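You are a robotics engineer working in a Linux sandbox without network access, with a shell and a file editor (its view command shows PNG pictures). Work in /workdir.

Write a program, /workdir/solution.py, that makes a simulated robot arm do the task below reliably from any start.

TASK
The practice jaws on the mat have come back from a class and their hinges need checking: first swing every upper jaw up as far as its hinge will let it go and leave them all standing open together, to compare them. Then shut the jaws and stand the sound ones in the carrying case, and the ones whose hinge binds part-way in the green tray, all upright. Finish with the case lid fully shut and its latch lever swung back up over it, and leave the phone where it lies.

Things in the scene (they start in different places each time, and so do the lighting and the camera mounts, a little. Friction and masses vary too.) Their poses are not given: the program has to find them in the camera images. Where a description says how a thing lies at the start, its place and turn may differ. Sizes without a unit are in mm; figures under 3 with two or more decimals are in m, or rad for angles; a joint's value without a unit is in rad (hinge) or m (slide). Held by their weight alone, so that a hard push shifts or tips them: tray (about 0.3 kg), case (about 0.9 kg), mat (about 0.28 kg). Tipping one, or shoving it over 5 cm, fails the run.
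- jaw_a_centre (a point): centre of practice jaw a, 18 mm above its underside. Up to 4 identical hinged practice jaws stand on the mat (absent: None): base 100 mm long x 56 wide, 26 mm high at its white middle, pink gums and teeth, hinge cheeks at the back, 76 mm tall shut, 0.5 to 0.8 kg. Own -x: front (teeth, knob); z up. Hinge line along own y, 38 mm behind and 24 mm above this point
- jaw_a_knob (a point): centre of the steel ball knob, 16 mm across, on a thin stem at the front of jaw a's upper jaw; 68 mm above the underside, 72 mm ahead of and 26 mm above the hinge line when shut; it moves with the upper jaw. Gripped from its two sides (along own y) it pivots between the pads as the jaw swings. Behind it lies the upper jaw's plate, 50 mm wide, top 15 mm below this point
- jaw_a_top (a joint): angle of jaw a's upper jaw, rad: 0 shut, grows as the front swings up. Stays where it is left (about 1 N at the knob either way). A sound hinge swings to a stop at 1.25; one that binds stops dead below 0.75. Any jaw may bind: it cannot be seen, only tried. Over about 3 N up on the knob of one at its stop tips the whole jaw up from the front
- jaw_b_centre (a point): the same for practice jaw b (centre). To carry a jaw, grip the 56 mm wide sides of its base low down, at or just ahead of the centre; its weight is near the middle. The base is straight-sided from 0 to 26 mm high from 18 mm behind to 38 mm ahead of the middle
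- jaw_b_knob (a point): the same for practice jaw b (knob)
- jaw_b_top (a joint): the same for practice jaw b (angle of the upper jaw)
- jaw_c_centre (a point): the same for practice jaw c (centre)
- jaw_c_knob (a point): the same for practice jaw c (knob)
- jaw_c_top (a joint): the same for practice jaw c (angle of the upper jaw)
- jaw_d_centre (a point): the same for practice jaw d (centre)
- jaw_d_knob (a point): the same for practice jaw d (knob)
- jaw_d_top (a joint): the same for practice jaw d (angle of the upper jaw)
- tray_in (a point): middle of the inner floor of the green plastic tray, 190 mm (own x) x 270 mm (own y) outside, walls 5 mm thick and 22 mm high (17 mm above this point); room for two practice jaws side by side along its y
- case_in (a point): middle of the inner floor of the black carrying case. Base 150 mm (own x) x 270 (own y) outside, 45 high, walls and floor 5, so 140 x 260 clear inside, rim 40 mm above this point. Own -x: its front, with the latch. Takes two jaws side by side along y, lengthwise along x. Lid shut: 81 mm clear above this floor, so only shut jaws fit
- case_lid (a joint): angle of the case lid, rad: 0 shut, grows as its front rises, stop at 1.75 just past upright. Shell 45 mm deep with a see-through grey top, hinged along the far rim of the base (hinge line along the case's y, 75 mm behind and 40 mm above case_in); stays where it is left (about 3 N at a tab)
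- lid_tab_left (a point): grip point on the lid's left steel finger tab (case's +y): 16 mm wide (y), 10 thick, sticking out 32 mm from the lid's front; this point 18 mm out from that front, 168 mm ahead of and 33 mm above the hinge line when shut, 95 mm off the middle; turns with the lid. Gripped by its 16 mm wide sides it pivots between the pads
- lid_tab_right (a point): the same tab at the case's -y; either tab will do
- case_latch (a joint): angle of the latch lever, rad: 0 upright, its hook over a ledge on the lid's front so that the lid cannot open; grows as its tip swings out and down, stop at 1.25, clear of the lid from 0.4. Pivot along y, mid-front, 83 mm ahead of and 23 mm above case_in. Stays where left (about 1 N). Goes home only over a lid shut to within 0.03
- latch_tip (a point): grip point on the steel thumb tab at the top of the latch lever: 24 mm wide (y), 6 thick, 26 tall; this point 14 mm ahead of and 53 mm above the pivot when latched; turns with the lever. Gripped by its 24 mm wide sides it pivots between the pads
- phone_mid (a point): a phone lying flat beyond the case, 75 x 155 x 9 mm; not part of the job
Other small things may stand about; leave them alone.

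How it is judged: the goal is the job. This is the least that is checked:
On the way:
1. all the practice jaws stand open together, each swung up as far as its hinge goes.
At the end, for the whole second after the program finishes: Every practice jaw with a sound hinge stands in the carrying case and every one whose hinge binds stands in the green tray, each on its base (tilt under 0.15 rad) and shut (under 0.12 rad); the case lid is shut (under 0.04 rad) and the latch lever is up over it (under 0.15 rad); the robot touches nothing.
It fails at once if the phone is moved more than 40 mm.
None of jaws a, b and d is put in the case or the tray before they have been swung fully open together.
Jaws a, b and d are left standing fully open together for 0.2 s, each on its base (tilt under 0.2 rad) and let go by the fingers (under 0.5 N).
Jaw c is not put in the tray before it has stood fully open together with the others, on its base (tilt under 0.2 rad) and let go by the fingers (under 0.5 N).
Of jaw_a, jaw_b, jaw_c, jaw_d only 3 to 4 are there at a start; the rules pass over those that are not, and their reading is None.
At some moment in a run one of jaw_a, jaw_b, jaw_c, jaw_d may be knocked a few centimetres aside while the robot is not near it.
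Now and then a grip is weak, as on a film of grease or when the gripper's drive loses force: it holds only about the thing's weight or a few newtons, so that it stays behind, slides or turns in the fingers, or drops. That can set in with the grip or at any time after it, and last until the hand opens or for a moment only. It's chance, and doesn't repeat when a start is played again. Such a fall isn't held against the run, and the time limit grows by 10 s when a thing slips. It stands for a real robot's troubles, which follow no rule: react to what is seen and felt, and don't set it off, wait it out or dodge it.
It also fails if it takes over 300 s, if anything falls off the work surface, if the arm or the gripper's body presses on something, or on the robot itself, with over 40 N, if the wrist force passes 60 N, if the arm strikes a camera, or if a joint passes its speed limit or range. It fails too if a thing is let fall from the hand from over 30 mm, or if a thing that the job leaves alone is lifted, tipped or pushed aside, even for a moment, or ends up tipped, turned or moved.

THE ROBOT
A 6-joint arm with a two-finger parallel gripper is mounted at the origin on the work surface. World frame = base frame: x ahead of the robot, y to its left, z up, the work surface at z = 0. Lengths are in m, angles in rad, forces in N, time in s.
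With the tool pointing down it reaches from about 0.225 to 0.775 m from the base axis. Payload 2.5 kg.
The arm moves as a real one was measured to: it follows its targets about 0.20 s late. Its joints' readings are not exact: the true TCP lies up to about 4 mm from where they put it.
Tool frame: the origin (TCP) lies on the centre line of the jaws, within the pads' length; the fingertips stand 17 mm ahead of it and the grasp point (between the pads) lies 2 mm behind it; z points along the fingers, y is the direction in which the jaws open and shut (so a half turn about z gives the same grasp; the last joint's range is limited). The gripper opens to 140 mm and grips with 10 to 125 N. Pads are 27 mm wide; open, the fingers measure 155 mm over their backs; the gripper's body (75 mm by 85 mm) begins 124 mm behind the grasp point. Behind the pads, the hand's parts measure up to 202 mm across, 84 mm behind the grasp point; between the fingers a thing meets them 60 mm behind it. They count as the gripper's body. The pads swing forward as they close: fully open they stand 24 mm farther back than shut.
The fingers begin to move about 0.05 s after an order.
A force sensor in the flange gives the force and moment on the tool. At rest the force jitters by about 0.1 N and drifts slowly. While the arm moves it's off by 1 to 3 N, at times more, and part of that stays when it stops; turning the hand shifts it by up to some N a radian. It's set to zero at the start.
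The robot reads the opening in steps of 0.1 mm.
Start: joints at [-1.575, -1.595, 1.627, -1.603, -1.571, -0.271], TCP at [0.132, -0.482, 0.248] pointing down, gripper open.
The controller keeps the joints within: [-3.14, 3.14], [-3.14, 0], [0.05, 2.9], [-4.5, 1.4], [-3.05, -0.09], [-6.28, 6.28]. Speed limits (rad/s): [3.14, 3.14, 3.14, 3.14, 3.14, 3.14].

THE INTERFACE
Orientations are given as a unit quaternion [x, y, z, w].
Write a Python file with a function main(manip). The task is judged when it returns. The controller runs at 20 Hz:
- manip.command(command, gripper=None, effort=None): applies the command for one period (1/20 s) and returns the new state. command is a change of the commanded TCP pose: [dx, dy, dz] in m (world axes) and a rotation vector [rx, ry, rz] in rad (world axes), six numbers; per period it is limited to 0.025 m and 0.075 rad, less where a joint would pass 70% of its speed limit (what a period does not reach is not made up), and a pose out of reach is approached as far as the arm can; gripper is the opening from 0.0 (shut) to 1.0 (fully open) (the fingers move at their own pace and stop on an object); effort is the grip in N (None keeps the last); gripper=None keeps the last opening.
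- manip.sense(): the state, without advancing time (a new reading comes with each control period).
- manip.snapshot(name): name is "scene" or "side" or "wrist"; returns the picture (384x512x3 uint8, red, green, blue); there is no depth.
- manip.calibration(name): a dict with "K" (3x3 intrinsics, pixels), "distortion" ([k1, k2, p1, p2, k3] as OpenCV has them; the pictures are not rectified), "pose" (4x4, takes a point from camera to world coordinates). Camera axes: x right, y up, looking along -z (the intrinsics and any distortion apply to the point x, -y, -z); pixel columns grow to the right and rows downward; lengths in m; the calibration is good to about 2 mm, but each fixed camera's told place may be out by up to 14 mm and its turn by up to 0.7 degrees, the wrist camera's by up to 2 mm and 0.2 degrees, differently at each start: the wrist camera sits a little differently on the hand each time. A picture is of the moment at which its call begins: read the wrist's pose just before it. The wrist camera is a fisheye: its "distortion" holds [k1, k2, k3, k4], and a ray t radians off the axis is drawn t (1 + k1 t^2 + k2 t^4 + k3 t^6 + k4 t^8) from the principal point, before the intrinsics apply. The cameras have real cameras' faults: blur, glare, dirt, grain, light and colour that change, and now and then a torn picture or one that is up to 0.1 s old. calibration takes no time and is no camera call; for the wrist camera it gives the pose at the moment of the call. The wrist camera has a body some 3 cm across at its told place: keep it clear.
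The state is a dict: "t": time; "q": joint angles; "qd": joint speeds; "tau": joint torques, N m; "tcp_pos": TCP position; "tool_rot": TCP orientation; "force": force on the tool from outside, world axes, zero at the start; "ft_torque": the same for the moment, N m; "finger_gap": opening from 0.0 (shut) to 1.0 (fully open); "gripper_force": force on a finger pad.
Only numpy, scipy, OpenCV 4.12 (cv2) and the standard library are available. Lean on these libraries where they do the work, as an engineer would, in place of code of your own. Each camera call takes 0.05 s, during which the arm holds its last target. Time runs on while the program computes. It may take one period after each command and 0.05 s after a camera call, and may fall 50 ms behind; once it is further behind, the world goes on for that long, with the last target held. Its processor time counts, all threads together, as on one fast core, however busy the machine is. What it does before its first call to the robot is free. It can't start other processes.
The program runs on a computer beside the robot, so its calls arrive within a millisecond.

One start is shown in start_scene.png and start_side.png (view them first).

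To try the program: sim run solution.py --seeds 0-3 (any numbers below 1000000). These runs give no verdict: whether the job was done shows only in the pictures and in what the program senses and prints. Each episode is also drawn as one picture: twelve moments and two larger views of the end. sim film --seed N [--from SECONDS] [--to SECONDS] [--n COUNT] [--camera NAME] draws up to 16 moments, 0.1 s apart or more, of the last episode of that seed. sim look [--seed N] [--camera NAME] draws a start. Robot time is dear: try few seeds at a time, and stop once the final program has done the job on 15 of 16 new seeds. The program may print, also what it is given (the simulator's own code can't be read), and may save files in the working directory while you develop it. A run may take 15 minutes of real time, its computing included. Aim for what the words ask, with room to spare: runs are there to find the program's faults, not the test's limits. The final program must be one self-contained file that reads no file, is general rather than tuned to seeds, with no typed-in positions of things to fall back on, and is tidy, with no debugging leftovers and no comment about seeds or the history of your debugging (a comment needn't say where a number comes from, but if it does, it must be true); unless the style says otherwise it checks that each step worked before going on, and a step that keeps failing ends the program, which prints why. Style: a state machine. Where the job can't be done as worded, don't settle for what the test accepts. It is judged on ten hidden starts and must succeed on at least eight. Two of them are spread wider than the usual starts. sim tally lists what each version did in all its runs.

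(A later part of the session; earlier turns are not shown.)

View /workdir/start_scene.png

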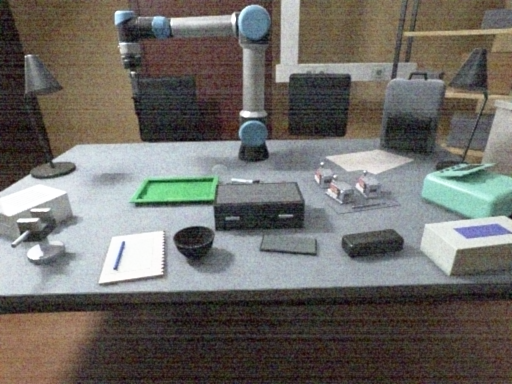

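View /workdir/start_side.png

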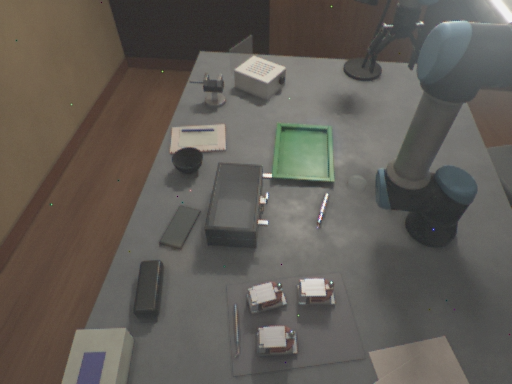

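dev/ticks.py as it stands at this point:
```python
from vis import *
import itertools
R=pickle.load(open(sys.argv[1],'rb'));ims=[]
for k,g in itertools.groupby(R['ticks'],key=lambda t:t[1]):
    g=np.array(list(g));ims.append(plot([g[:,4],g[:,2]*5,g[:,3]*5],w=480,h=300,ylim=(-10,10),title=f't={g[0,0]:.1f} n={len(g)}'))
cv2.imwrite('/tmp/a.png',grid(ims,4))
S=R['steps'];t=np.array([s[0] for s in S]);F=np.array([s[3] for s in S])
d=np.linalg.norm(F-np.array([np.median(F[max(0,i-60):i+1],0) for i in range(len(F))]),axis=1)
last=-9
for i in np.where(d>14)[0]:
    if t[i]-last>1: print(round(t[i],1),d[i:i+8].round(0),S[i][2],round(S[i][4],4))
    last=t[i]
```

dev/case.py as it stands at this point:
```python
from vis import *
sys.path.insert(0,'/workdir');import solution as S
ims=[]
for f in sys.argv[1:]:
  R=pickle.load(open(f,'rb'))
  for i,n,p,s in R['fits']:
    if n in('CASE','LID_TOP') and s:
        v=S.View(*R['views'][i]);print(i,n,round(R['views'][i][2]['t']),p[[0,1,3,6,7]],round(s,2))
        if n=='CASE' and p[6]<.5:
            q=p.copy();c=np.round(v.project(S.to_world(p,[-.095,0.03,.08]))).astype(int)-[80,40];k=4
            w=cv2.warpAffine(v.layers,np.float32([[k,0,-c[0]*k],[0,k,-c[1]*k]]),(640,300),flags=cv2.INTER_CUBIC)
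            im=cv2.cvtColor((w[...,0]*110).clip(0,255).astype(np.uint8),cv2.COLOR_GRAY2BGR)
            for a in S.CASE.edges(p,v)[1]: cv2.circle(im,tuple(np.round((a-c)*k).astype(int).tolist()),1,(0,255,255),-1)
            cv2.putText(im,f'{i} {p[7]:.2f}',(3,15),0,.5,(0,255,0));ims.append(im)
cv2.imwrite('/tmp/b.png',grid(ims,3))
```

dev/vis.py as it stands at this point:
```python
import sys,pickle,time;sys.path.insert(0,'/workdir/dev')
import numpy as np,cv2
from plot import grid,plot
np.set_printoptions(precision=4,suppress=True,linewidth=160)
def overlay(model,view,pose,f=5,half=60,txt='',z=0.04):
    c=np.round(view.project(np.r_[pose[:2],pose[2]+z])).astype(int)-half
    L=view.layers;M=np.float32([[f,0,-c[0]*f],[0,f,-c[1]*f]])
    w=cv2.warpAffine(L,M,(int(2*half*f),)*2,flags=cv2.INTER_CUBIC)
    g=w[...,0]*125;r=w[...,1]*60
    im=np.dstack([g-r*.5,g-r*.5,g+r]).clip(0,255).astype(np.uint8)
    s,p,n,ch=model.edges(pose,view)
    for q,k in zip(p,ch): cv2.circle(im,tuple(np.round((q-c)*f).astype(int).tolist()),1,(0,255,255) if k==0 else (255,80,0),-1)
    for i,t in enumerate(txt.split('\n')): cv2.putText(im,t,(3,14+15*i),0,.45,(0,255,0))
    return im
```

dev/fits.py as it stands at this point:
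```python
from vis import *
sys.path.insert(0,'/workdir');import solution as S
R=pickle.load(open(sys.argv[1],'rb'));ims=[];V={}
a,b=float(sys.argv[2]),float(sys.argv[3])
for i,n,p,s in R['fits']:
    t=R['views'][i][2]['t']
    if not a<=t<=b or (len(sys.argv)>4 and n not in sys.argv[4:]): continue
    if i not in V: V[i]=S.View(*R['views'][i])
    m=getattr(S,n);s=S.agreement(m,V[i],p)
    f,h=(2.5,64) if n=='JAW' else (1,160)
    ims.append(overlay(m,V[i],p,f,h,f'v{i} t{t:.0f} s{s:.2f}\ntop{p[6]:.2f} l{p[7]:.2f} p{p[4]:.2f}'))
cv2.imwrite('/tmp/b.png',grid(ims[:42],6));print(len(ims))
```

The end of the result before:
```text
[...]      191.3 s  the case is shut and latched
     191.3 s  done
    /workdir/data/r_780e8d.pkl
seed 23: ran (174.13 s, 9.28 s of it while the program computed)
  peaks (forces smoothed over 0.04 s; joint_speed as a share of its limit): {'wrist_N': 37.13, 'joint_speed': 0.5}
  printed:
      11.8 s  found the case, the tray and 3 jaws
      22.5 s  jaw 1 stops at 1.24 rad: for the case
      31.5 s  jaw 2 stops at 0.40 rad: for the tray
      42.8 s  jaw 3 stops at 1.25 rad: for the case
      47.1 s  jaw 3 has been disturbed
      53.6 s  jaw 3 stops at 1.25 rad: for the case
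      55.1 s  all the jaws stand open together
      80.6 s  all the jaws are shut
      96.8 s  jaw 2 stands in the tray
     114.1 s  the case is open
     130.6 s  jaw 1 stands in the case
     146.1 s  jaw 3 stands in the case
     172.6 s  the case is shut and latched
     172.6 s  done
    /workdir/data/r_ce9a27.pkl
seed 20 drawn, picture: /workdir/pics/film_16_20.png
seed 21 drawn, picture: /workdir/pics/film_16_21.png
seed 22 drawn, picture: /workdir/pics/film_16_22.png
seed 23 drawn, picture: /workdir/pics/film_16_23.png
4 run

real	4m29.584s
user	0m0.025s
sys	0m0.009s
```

```bash
cd /workdir; for f in 1e641e 67a4cb 780e8d ce9a27; do echo $f; python3 dev/ticks.py data/r_$f.pkl | awk '{print}' ; done; python3 dev/case.py data/r_{1e641e,67a4cb,780e8d,ce9a27}.pkl
cat > dev/stats.py <<'E'
from vis import *
for f in sys.argv[1:]:
    R=pickle.load(open(f,'rb'));S=R['steps'];t=np.array([s[0] for s in S]);g=np.array([s[4] for s in S]);gf=np.array([s[5] for s in S])
    print(f,'min jaw scores',np.sort([s for i,n,p,s in R['fits'] if n=='JAW'])[:8].round(2))
    on=gf>1;e=np.flatnonzero(np.diff(on.astype(int)))
    print([ (round(t[a]),round(float(np.median(g[a:b])*1000),1),round(float(np.percentile(gf[a+3:b-1],5)),1),round(float(np.median(gf[a:b])),1)) for a,b in zip(e[::2],e[1::2]) if b-a>8])
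E
python3 dev/stats.py data/r_{1e641e,67a4cb,780e8d,ce9a27}.pkl
```

View /tmp/a.png

View /tmp/b.png

```text
1e641e
57.3 [14. 12.  6.  4.  1.  0.  0.  1.] [0.3875 0.2611 0.0768] 0.0143
65.5 [14. 12.  5.  4.  2.  1.  1.  2.] [0.3283 0.372  0.0758] 0.0143
95.6 [23. 16.  3.  0.  0.  1.  6.  8.] [ 0.4408 -0.2694  0.0273] 0.0547
111.8 [24. 18.  2.  0.  0.  0.  5.  8.] [ 0.4232 -0.1507  0.0258] 0.0548
145.0 [16. 12.  3.  1.  1.  4.  6.  7.] [0.6293 0.0544 0.0253] 0.0548
160.0 [19. 13.  5.  1.  2.  4.  6.  7.] [0.6324 0.1742 0.0249] 0.0548
179.6 [21. 28. 25. 13.  5.  3.  3.  4.] [0.5285 0.0231 0.0794] 0.0148
67a4cb
69.8 [15. 14.  8.  4.  1.  1.  1.  1.] [ 0.4238 -0.2304  0.0769] 0.0143
77.1 [15. 13.  7.  4.  1.  1.  1.  0.] [ 0.4045 -0.3539  0.0763] 0.0143
85.4 [15. 14.  7.  4.  2.  1.  1.  1.] [ 0.554  -0.2498  0.076 ] 0.0143
108.8 [19. 12.  4.  1.  1.  2.  4.  5.] [0.4523 0.3685 0.025 ] 0.0548
126.0 [23. 15.  4.  0.  0.  1.  3.  5.] [0.4385 0.2494 0.0254] 0.0548
158.3 [16. 12.  3.  1.  1.  3.  5.  6.] [0.6321 0.0633 0.0252] 0.0548
173.5 [16. 12.  3.  1.  0.  2.  5.  6.] [ 0.6442 -0.056   0.0254] 0.0548
193.6 [14. 23. 30. 26. 14.  6.  4.  3.] [0.5273 0.0879 0.0788] 0.0148
780e8d
65.9 [16. 12.  6.  4.  1.  1.  1.  1.] [0.3972 0.2754 0.0759] 0.0143
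96.0 [17. 13.  5.  2.  1.  3.  5.  7.] [ 0.4343 -0.4271  0.0253] 0.0548
113.8 [19. 14.  4.  1.  1.  2.  4.  6.] [ 0.4218 -0.3078  0.0257] 0.0548
146.3 [15. 24. 17.  4.  1.  0.  2.  6.] [ 0.5306 -0.1056  0.0251] 0.0548
161.7 [21. 15.  4.  1.  1.  2.  4.  6.] [0.5311 0.0143 0.0254] 0.0548
180.9 [16. 26. 31. 28. 14.  6.  4.  3.] [0.4298 0.0498 0.0787] 0.0148
ce9a27
70.3 [14. 15. 13.  7.  4.  0.  0.  0.] [ 0.5079 -0.216   0.0751] 0.0143
78.8 [16. 15.  8.  4.  1.  1.  1.  1.] [ 0.488  -0.3401  0.0761] 0.0143
128.5 [15. 24. 17.  5.  1.  1.  3.  6.] [0.533  0.1336 0.0255] 0.0548
162.2 [17. 27. 32. 32. 17.  6.  5.  4.] [ 0.4223 -0.0141  0.0805] 0.0148
170.9 [15. 12.  6.  7.  3.  2.  2.  2.] [0.4387 0.0801 0.0878] 0.0232
1 LID_TOP 5 [ 0.6305  0.1141 -0.0371  0.      0.    ] 0.74
29 CASE 116 [ 0.6318  0.1157 -0.0393 -0.0378  0.    ] 0.78
30 CASE 122 [ 0.6311  0.1159 -0.0382  0.      0.6867] 0.7
31 CASE 131 [ 0.6354  0.1142 -0.0265  1.611   0.6867] 0.79
44 CASE 172 [ 0.6359  0.1152 -0.0139  1.6052  0.6867] 0.82
45 CASE 182 [ 0.6347  0.1155 -0.0183 -0.0498  0.6867] 0.76
46 CASE 183 [ 0.6338  0.1157 -0.0185  0.      0.7213] 0.7
47 CASE 190 [ 0.6333  0.1156 -0.0172  0.      0.01  ] 0.71
1 LID_TOP 6 [0.6402 0.0033 0.0965 0.     0.    ] 0.78
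34 CASE 130 [ 0.6419  0.0036  0.1023 -0.049   0.    ] 0.78
35 CASE 136 [0.6408 0.0045 0.1017 0.     0.7311] 0.68
36 CASE 145 [0.6426 0.004  0.1    1.6217 0.7311] 0.81
49 CASE 186 [0.6427 0.0044 0.1028 1.6253 0.7311] 0.79
50 CASE 196 [ 0.6423  0.004   0.1053 -0.0573  0.7311] 0.76
51 CASE 197 [0.6409 0.0045 0.1026 0.     0.7175] 0.68
52 CASE 204 [0.641  0.0049 0.104  0.     0.0111] 0.71
1 LID_TOP 5 [ 0.5335 -0.0462 -0.0071  0.      0.    ] 0.76
29 CASE 118 [ 0.5345 -0.0462  0.0005 -0.0466  0.    ] 0.76
30 CASE 124 [ 0.5338 -0.0452 -0.0014  0.      0.6539] 0.69
31 CASE 133 [ 0.5352 -0.0458 -0.0044  1.6246  0.6539] 0.76
44 CASE 173 [ 0.536  -0.0459 -0.001   1.6238  0.6539] 0.76
45 CASE 183 [ 0.5346 -0.0457  0.001  -0.0447  0.6539] 0.71
46 CASE 184 [ 0.5341 -0.0448 -0.0013  0.      0.6719] 0.68
47 CASE 191 [ 0.5336 -0.0449 -0.004   0.      0.01  ] 0.7
1 LID_TOP 6 [ 0.529   0.0736 -0.088   0.      0.    ] 0.73
26 CASE 99 [ 0.5301  0.0737 -0.0881 -0.0296  0.    ] 0.7
27 CASE 105 [ 0.5298  0.0736 -0.0891  0.      0.7163] 0.64
28 CASE 114 [ 0.5334  0.0735 -0.0689  1.6237  0.7163] 0.77
40 CASE 154 [ 0.5338  0.0736 -0.0655  1.6188  0.7163] 0.76
41 CASE 164 [ 0.5326  0.0734 -0.0713 -0.033   0.7163] 0.69
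42 CASE 166 [ 0.5325  0.0734 -0.0711  0.      0.7301] 0.63
43 CASE 173 [ 0.5321  0.0736 -0.0713  0.      0.0098] 0.65
data/r_1e641e.pkl min jaw scores [0.78 0.8  0.8  0.81 0.82 0.82 0.82 0.82]
[(14, 14.3, 10.9, 10.9), (25, 14.3, 10.5, 10.8), (34, 14.3, 10.9, 10.9), (45, 14.3, 10.5, 10.8), (56, 14.3, 10.9, 10.9), (63, 14.3, 10.8, 10.9), (71, 14.3, 10.9, 11.0), (78, 14.3, 10.8, 10.9), (87, 54.7, 27.0, 27.0), (104, 54.8, 26.1, 26.1), (119, 23.2, 12.0, 12.7), (125, 14.8, 19.1, 19.6), (137, 54.8, 26.3, 26.3), (152, 54.8, 25.8, 25.8), (174, 14.8, 20.1, 22.3), (186, 23.2, 11.8, 11.9)]
data/r_67a4cb.pkl min jaw scores [0.28 0.39 0.46 0.49 0.72 0.73 0.73 0.74]
[(17, 14.3, 10.9, 10.9), (28, 14.3, 10.6, 10.7), (38, 14.3, 10.5, 10.8), (47, 14.3, 10.5, 10.7), (59, 14.3, 10.8, 10.9), (68, 14.3, 10.9, 10.9), (76, 14.3, 10.9, 11.0), (83, 14.3, 10.8, 10.9), (91, 14.3, 10.9, 11.0), (100, 54.8, 25.6, 25.6), (117, 54.8, 26.1, 26.1), (133, 23.2, 11.8, 12.5), (139, 14.8, 19.6, 20.0), (151, 54.8, 26.4, 26.4), (166, 54.7, 26.9, 26.9), (188, 14.8, 20.1, 21.9), (200, 23.2, 11.9, 12.0)]
data/r_780e8d.pkl min jaw scores [0.4  0.41 0.42 0.75 0.79 0.79 0.8  0.8 ]
[(15, 14.3, 10.4, 10.7), (24, 14.3, 10.4, 10.7), (34, 14.3, 10.6, 10.7), (44, 14.3, 10.6, 10.6), (55, 14.3, 10.8, 10.9), (63, 14.3, 10.7, 10.8), (72, 14.3, 10.9, 10.9), (79, 14.3, 10.9, 10.9), (87, 54.8, 25.8, 25.8), (105, 54.8, 26.4, 26.4), (121, 23.2, 11.7, 12.5), (127, 14.8, 19.6, 19.9), (139, 54.8, 25.7, 25.7), (154, 54.8, 25.9, 25.9), (176, 14.8, 20.2, 22.4), (187, 23.2, 12.2, 12.3)]
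data/r_ce9a27.pkl min jaw scores [0.36 0.39 0.68 0.71 0.71 0.71 0.71 0.71]
[(17, 14.3, 10.5, 10.6), (27, 14.3, 10.5, 10.7), (36, 14.3, 10.8, 10.8), (50, 14.3, 10.8, 10.8), (60, 14.3, 10.8, 10.9), (69, 14.3, 10.9, 10.9), (76, 14.3, 10.8, 10.9), (86, 54.8, 26.6, 26.6), (102, 23.2, 11.9, 12.7), (108, 14.8, 19.3, 19.8), (120, 54.8, 26.4, 26.4), (137, 54.7, 26.5, 28.1), (157, 14.8, 20.7, 22.5), (169, 23.2, 11.8, 11.9)]
```

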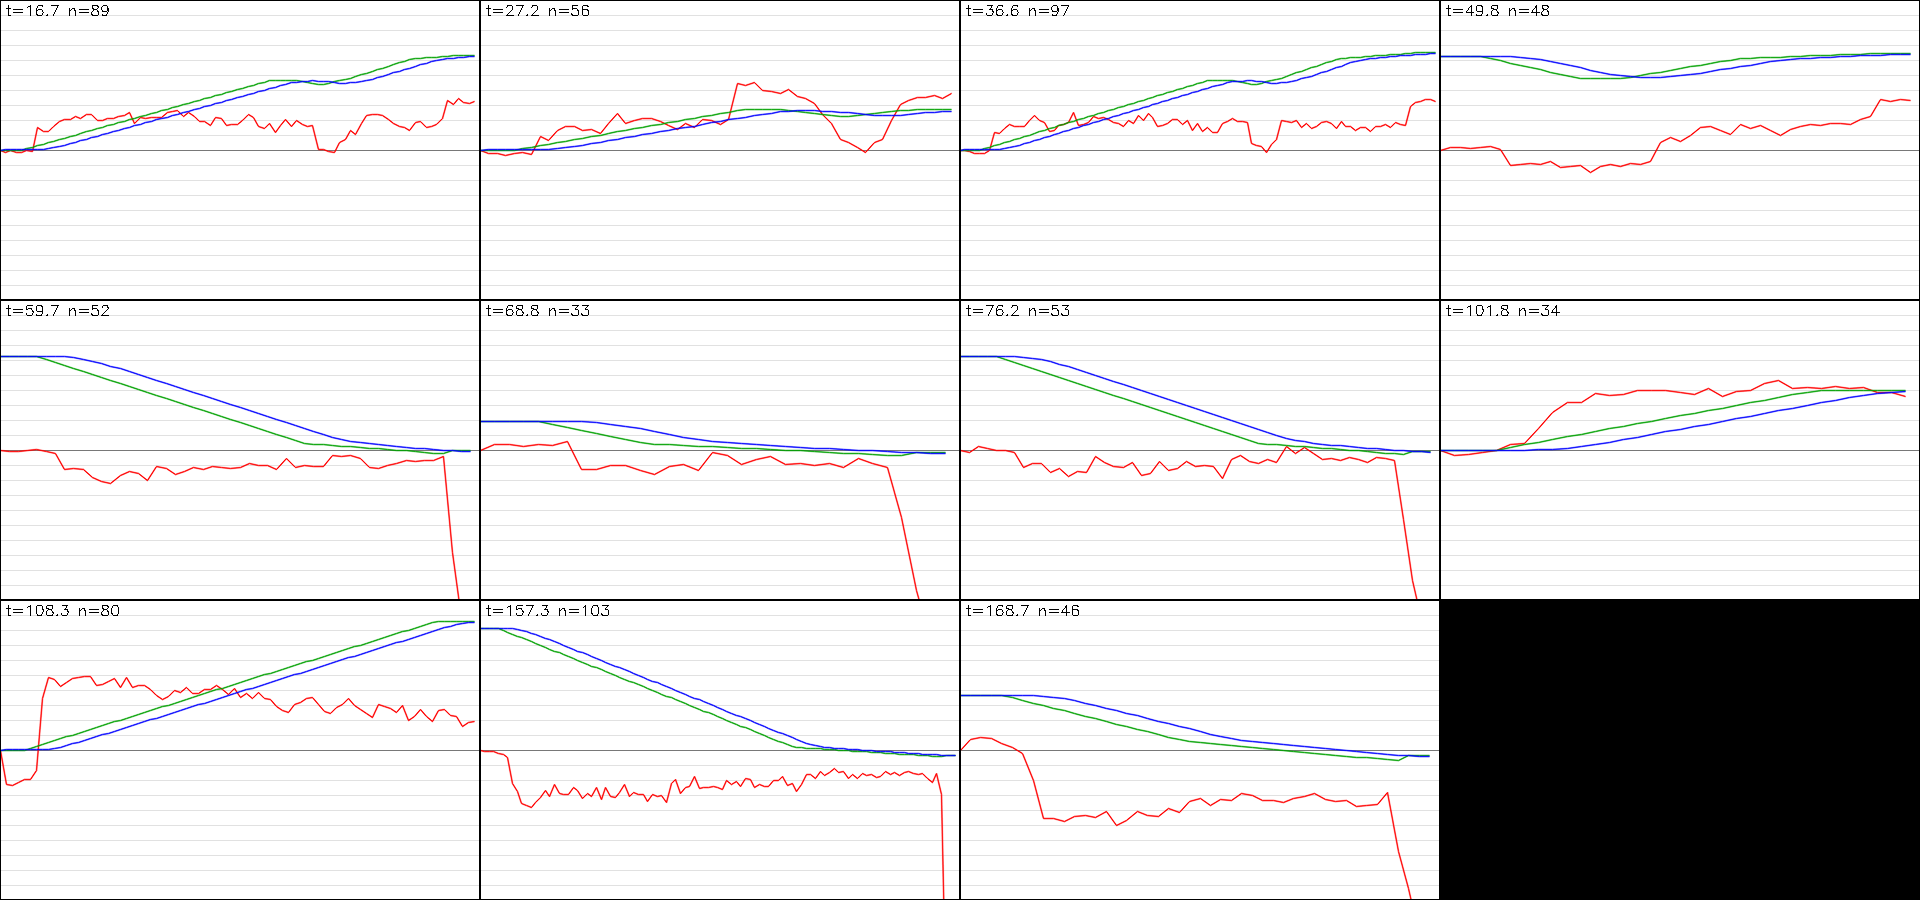

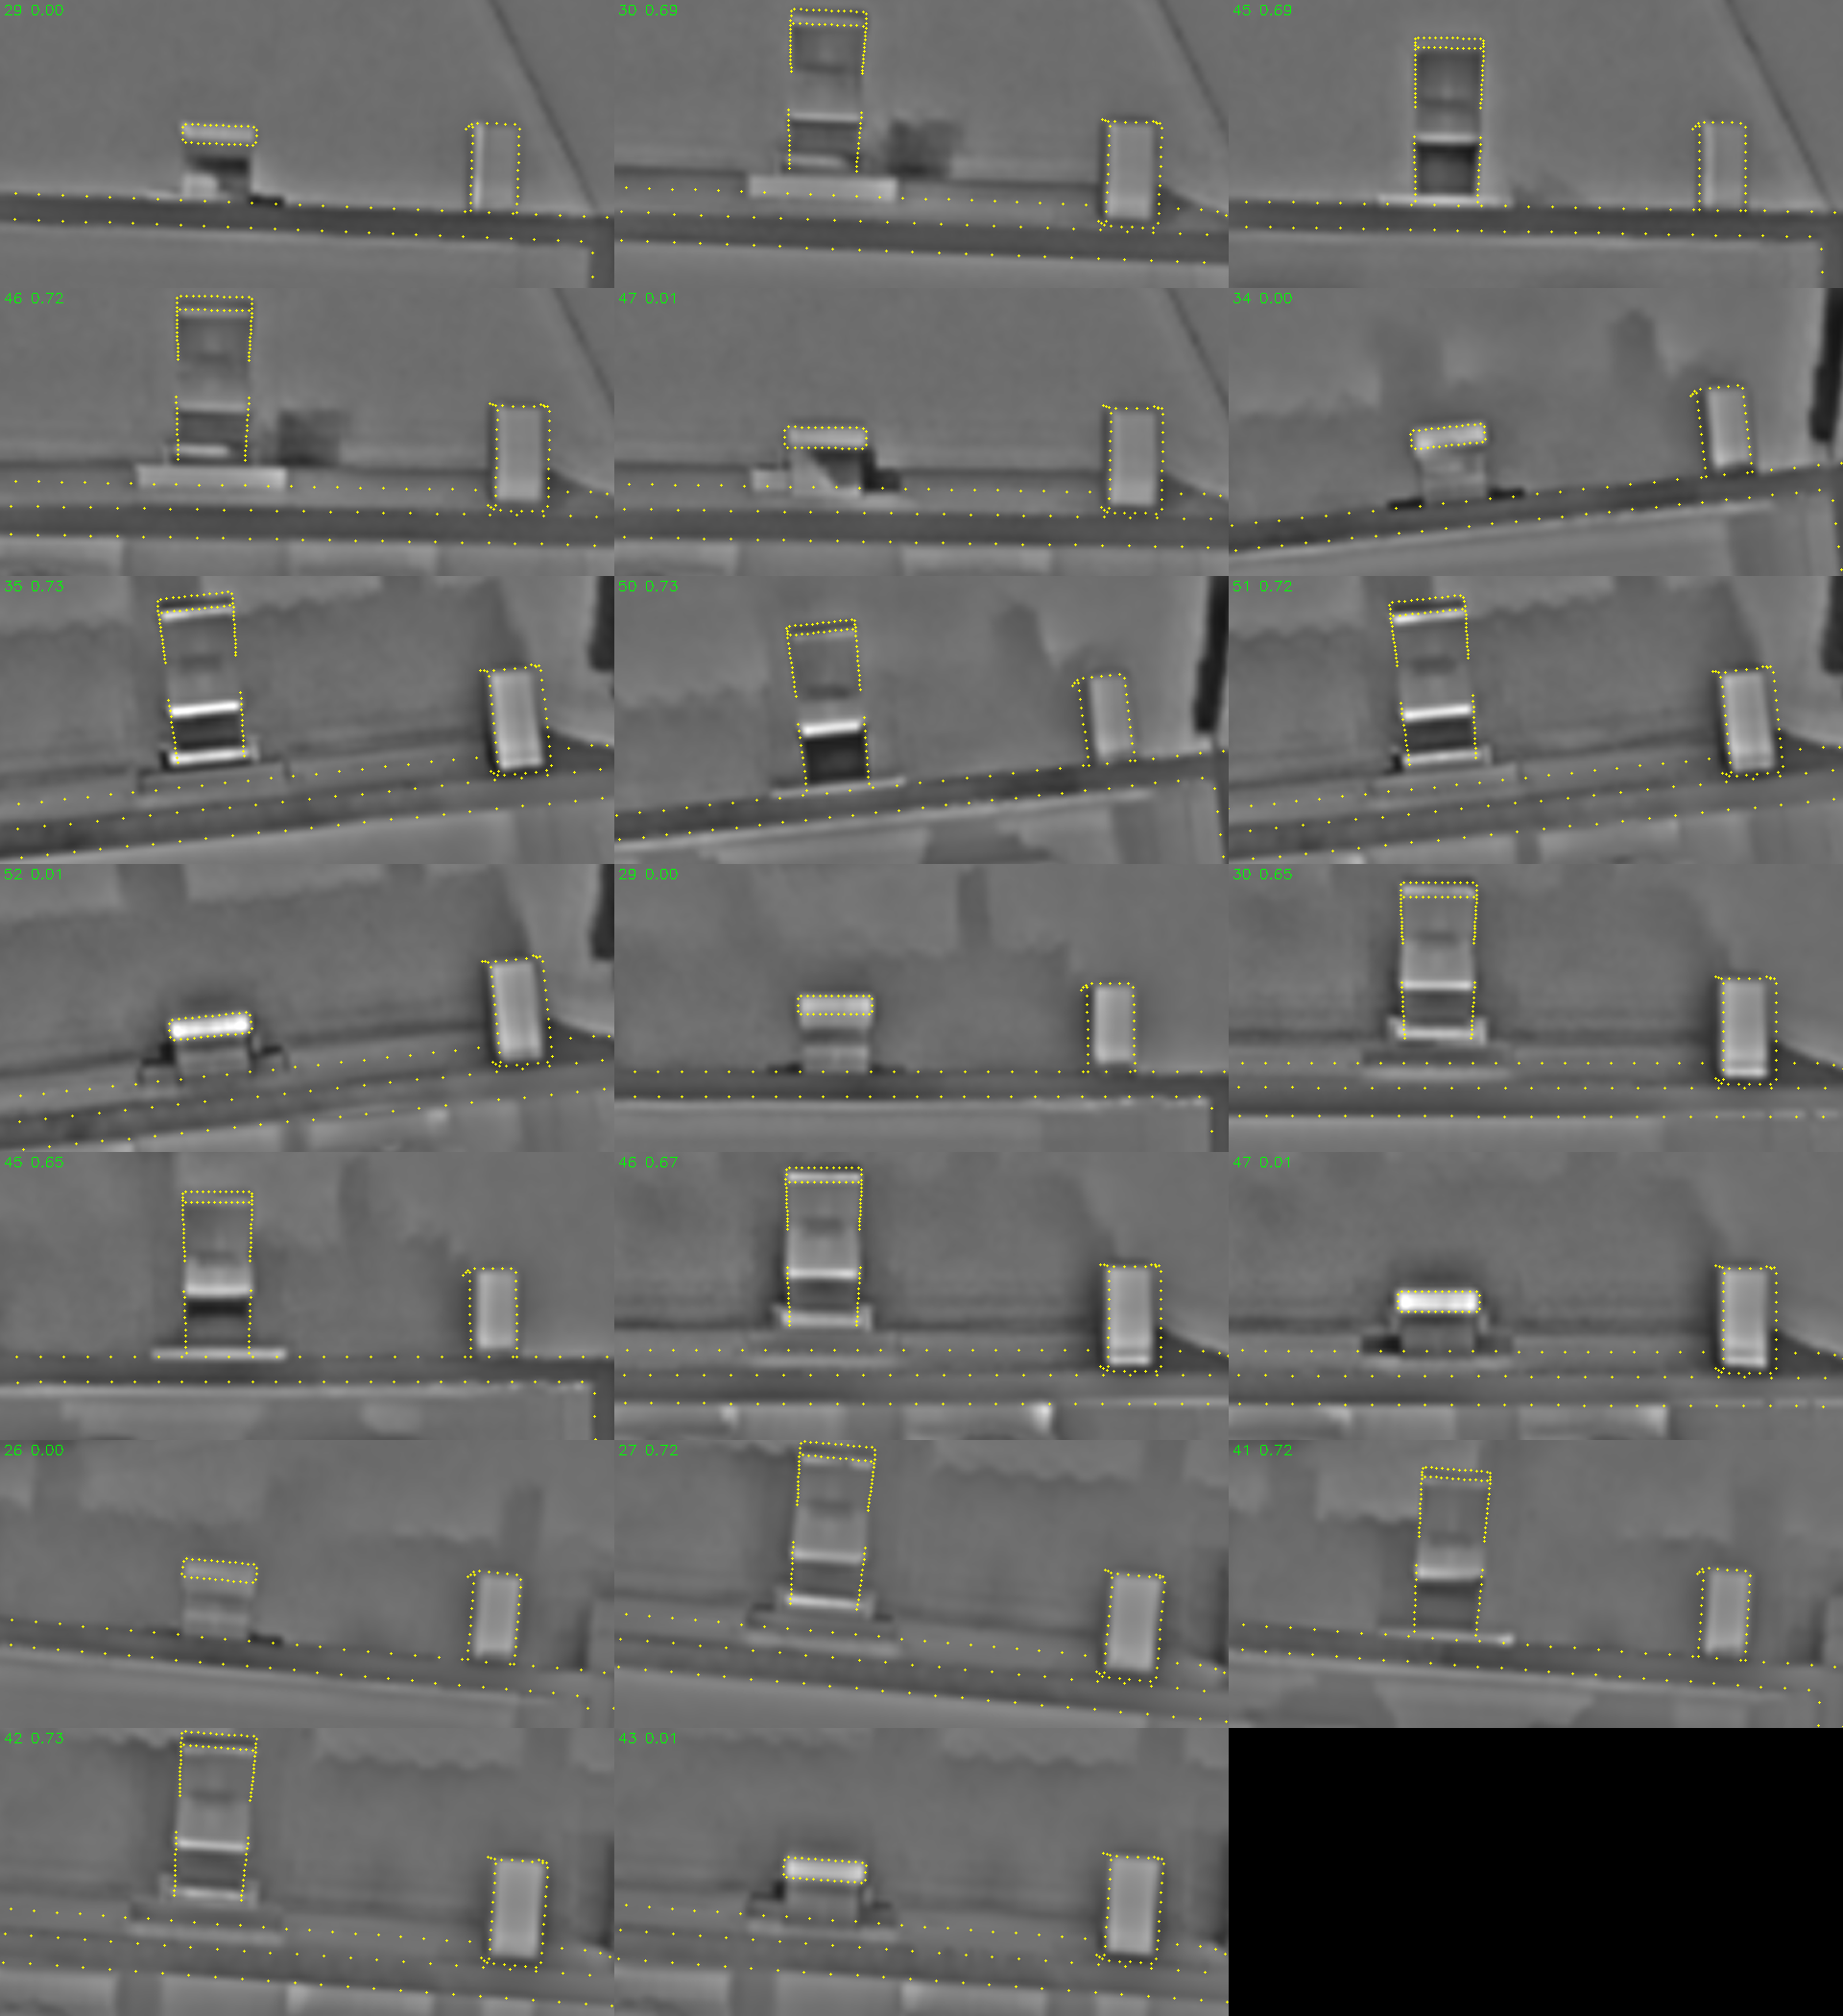

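```bash
cd /workdir; python3 dev/fits.py data/r_ce9a27.pkl 0 90 JAW; python3 - <<'E'
import pickle,cv2,numpy as np
R=pickle.load(open('data/r_ce9a27.pkl','rb'));Q=pickle.load(open('data/r_67a4cb.pkl','rb'))
cv2.imwrite('/tmp/a.png',np.vstack([np.hstack([r['views'][i][0][:,:,::-1] for i in (0,3,12)]) for r in (R,Q)]))
E
```

View /tmp/b.png

View /tmp/a.png

```text
44
```

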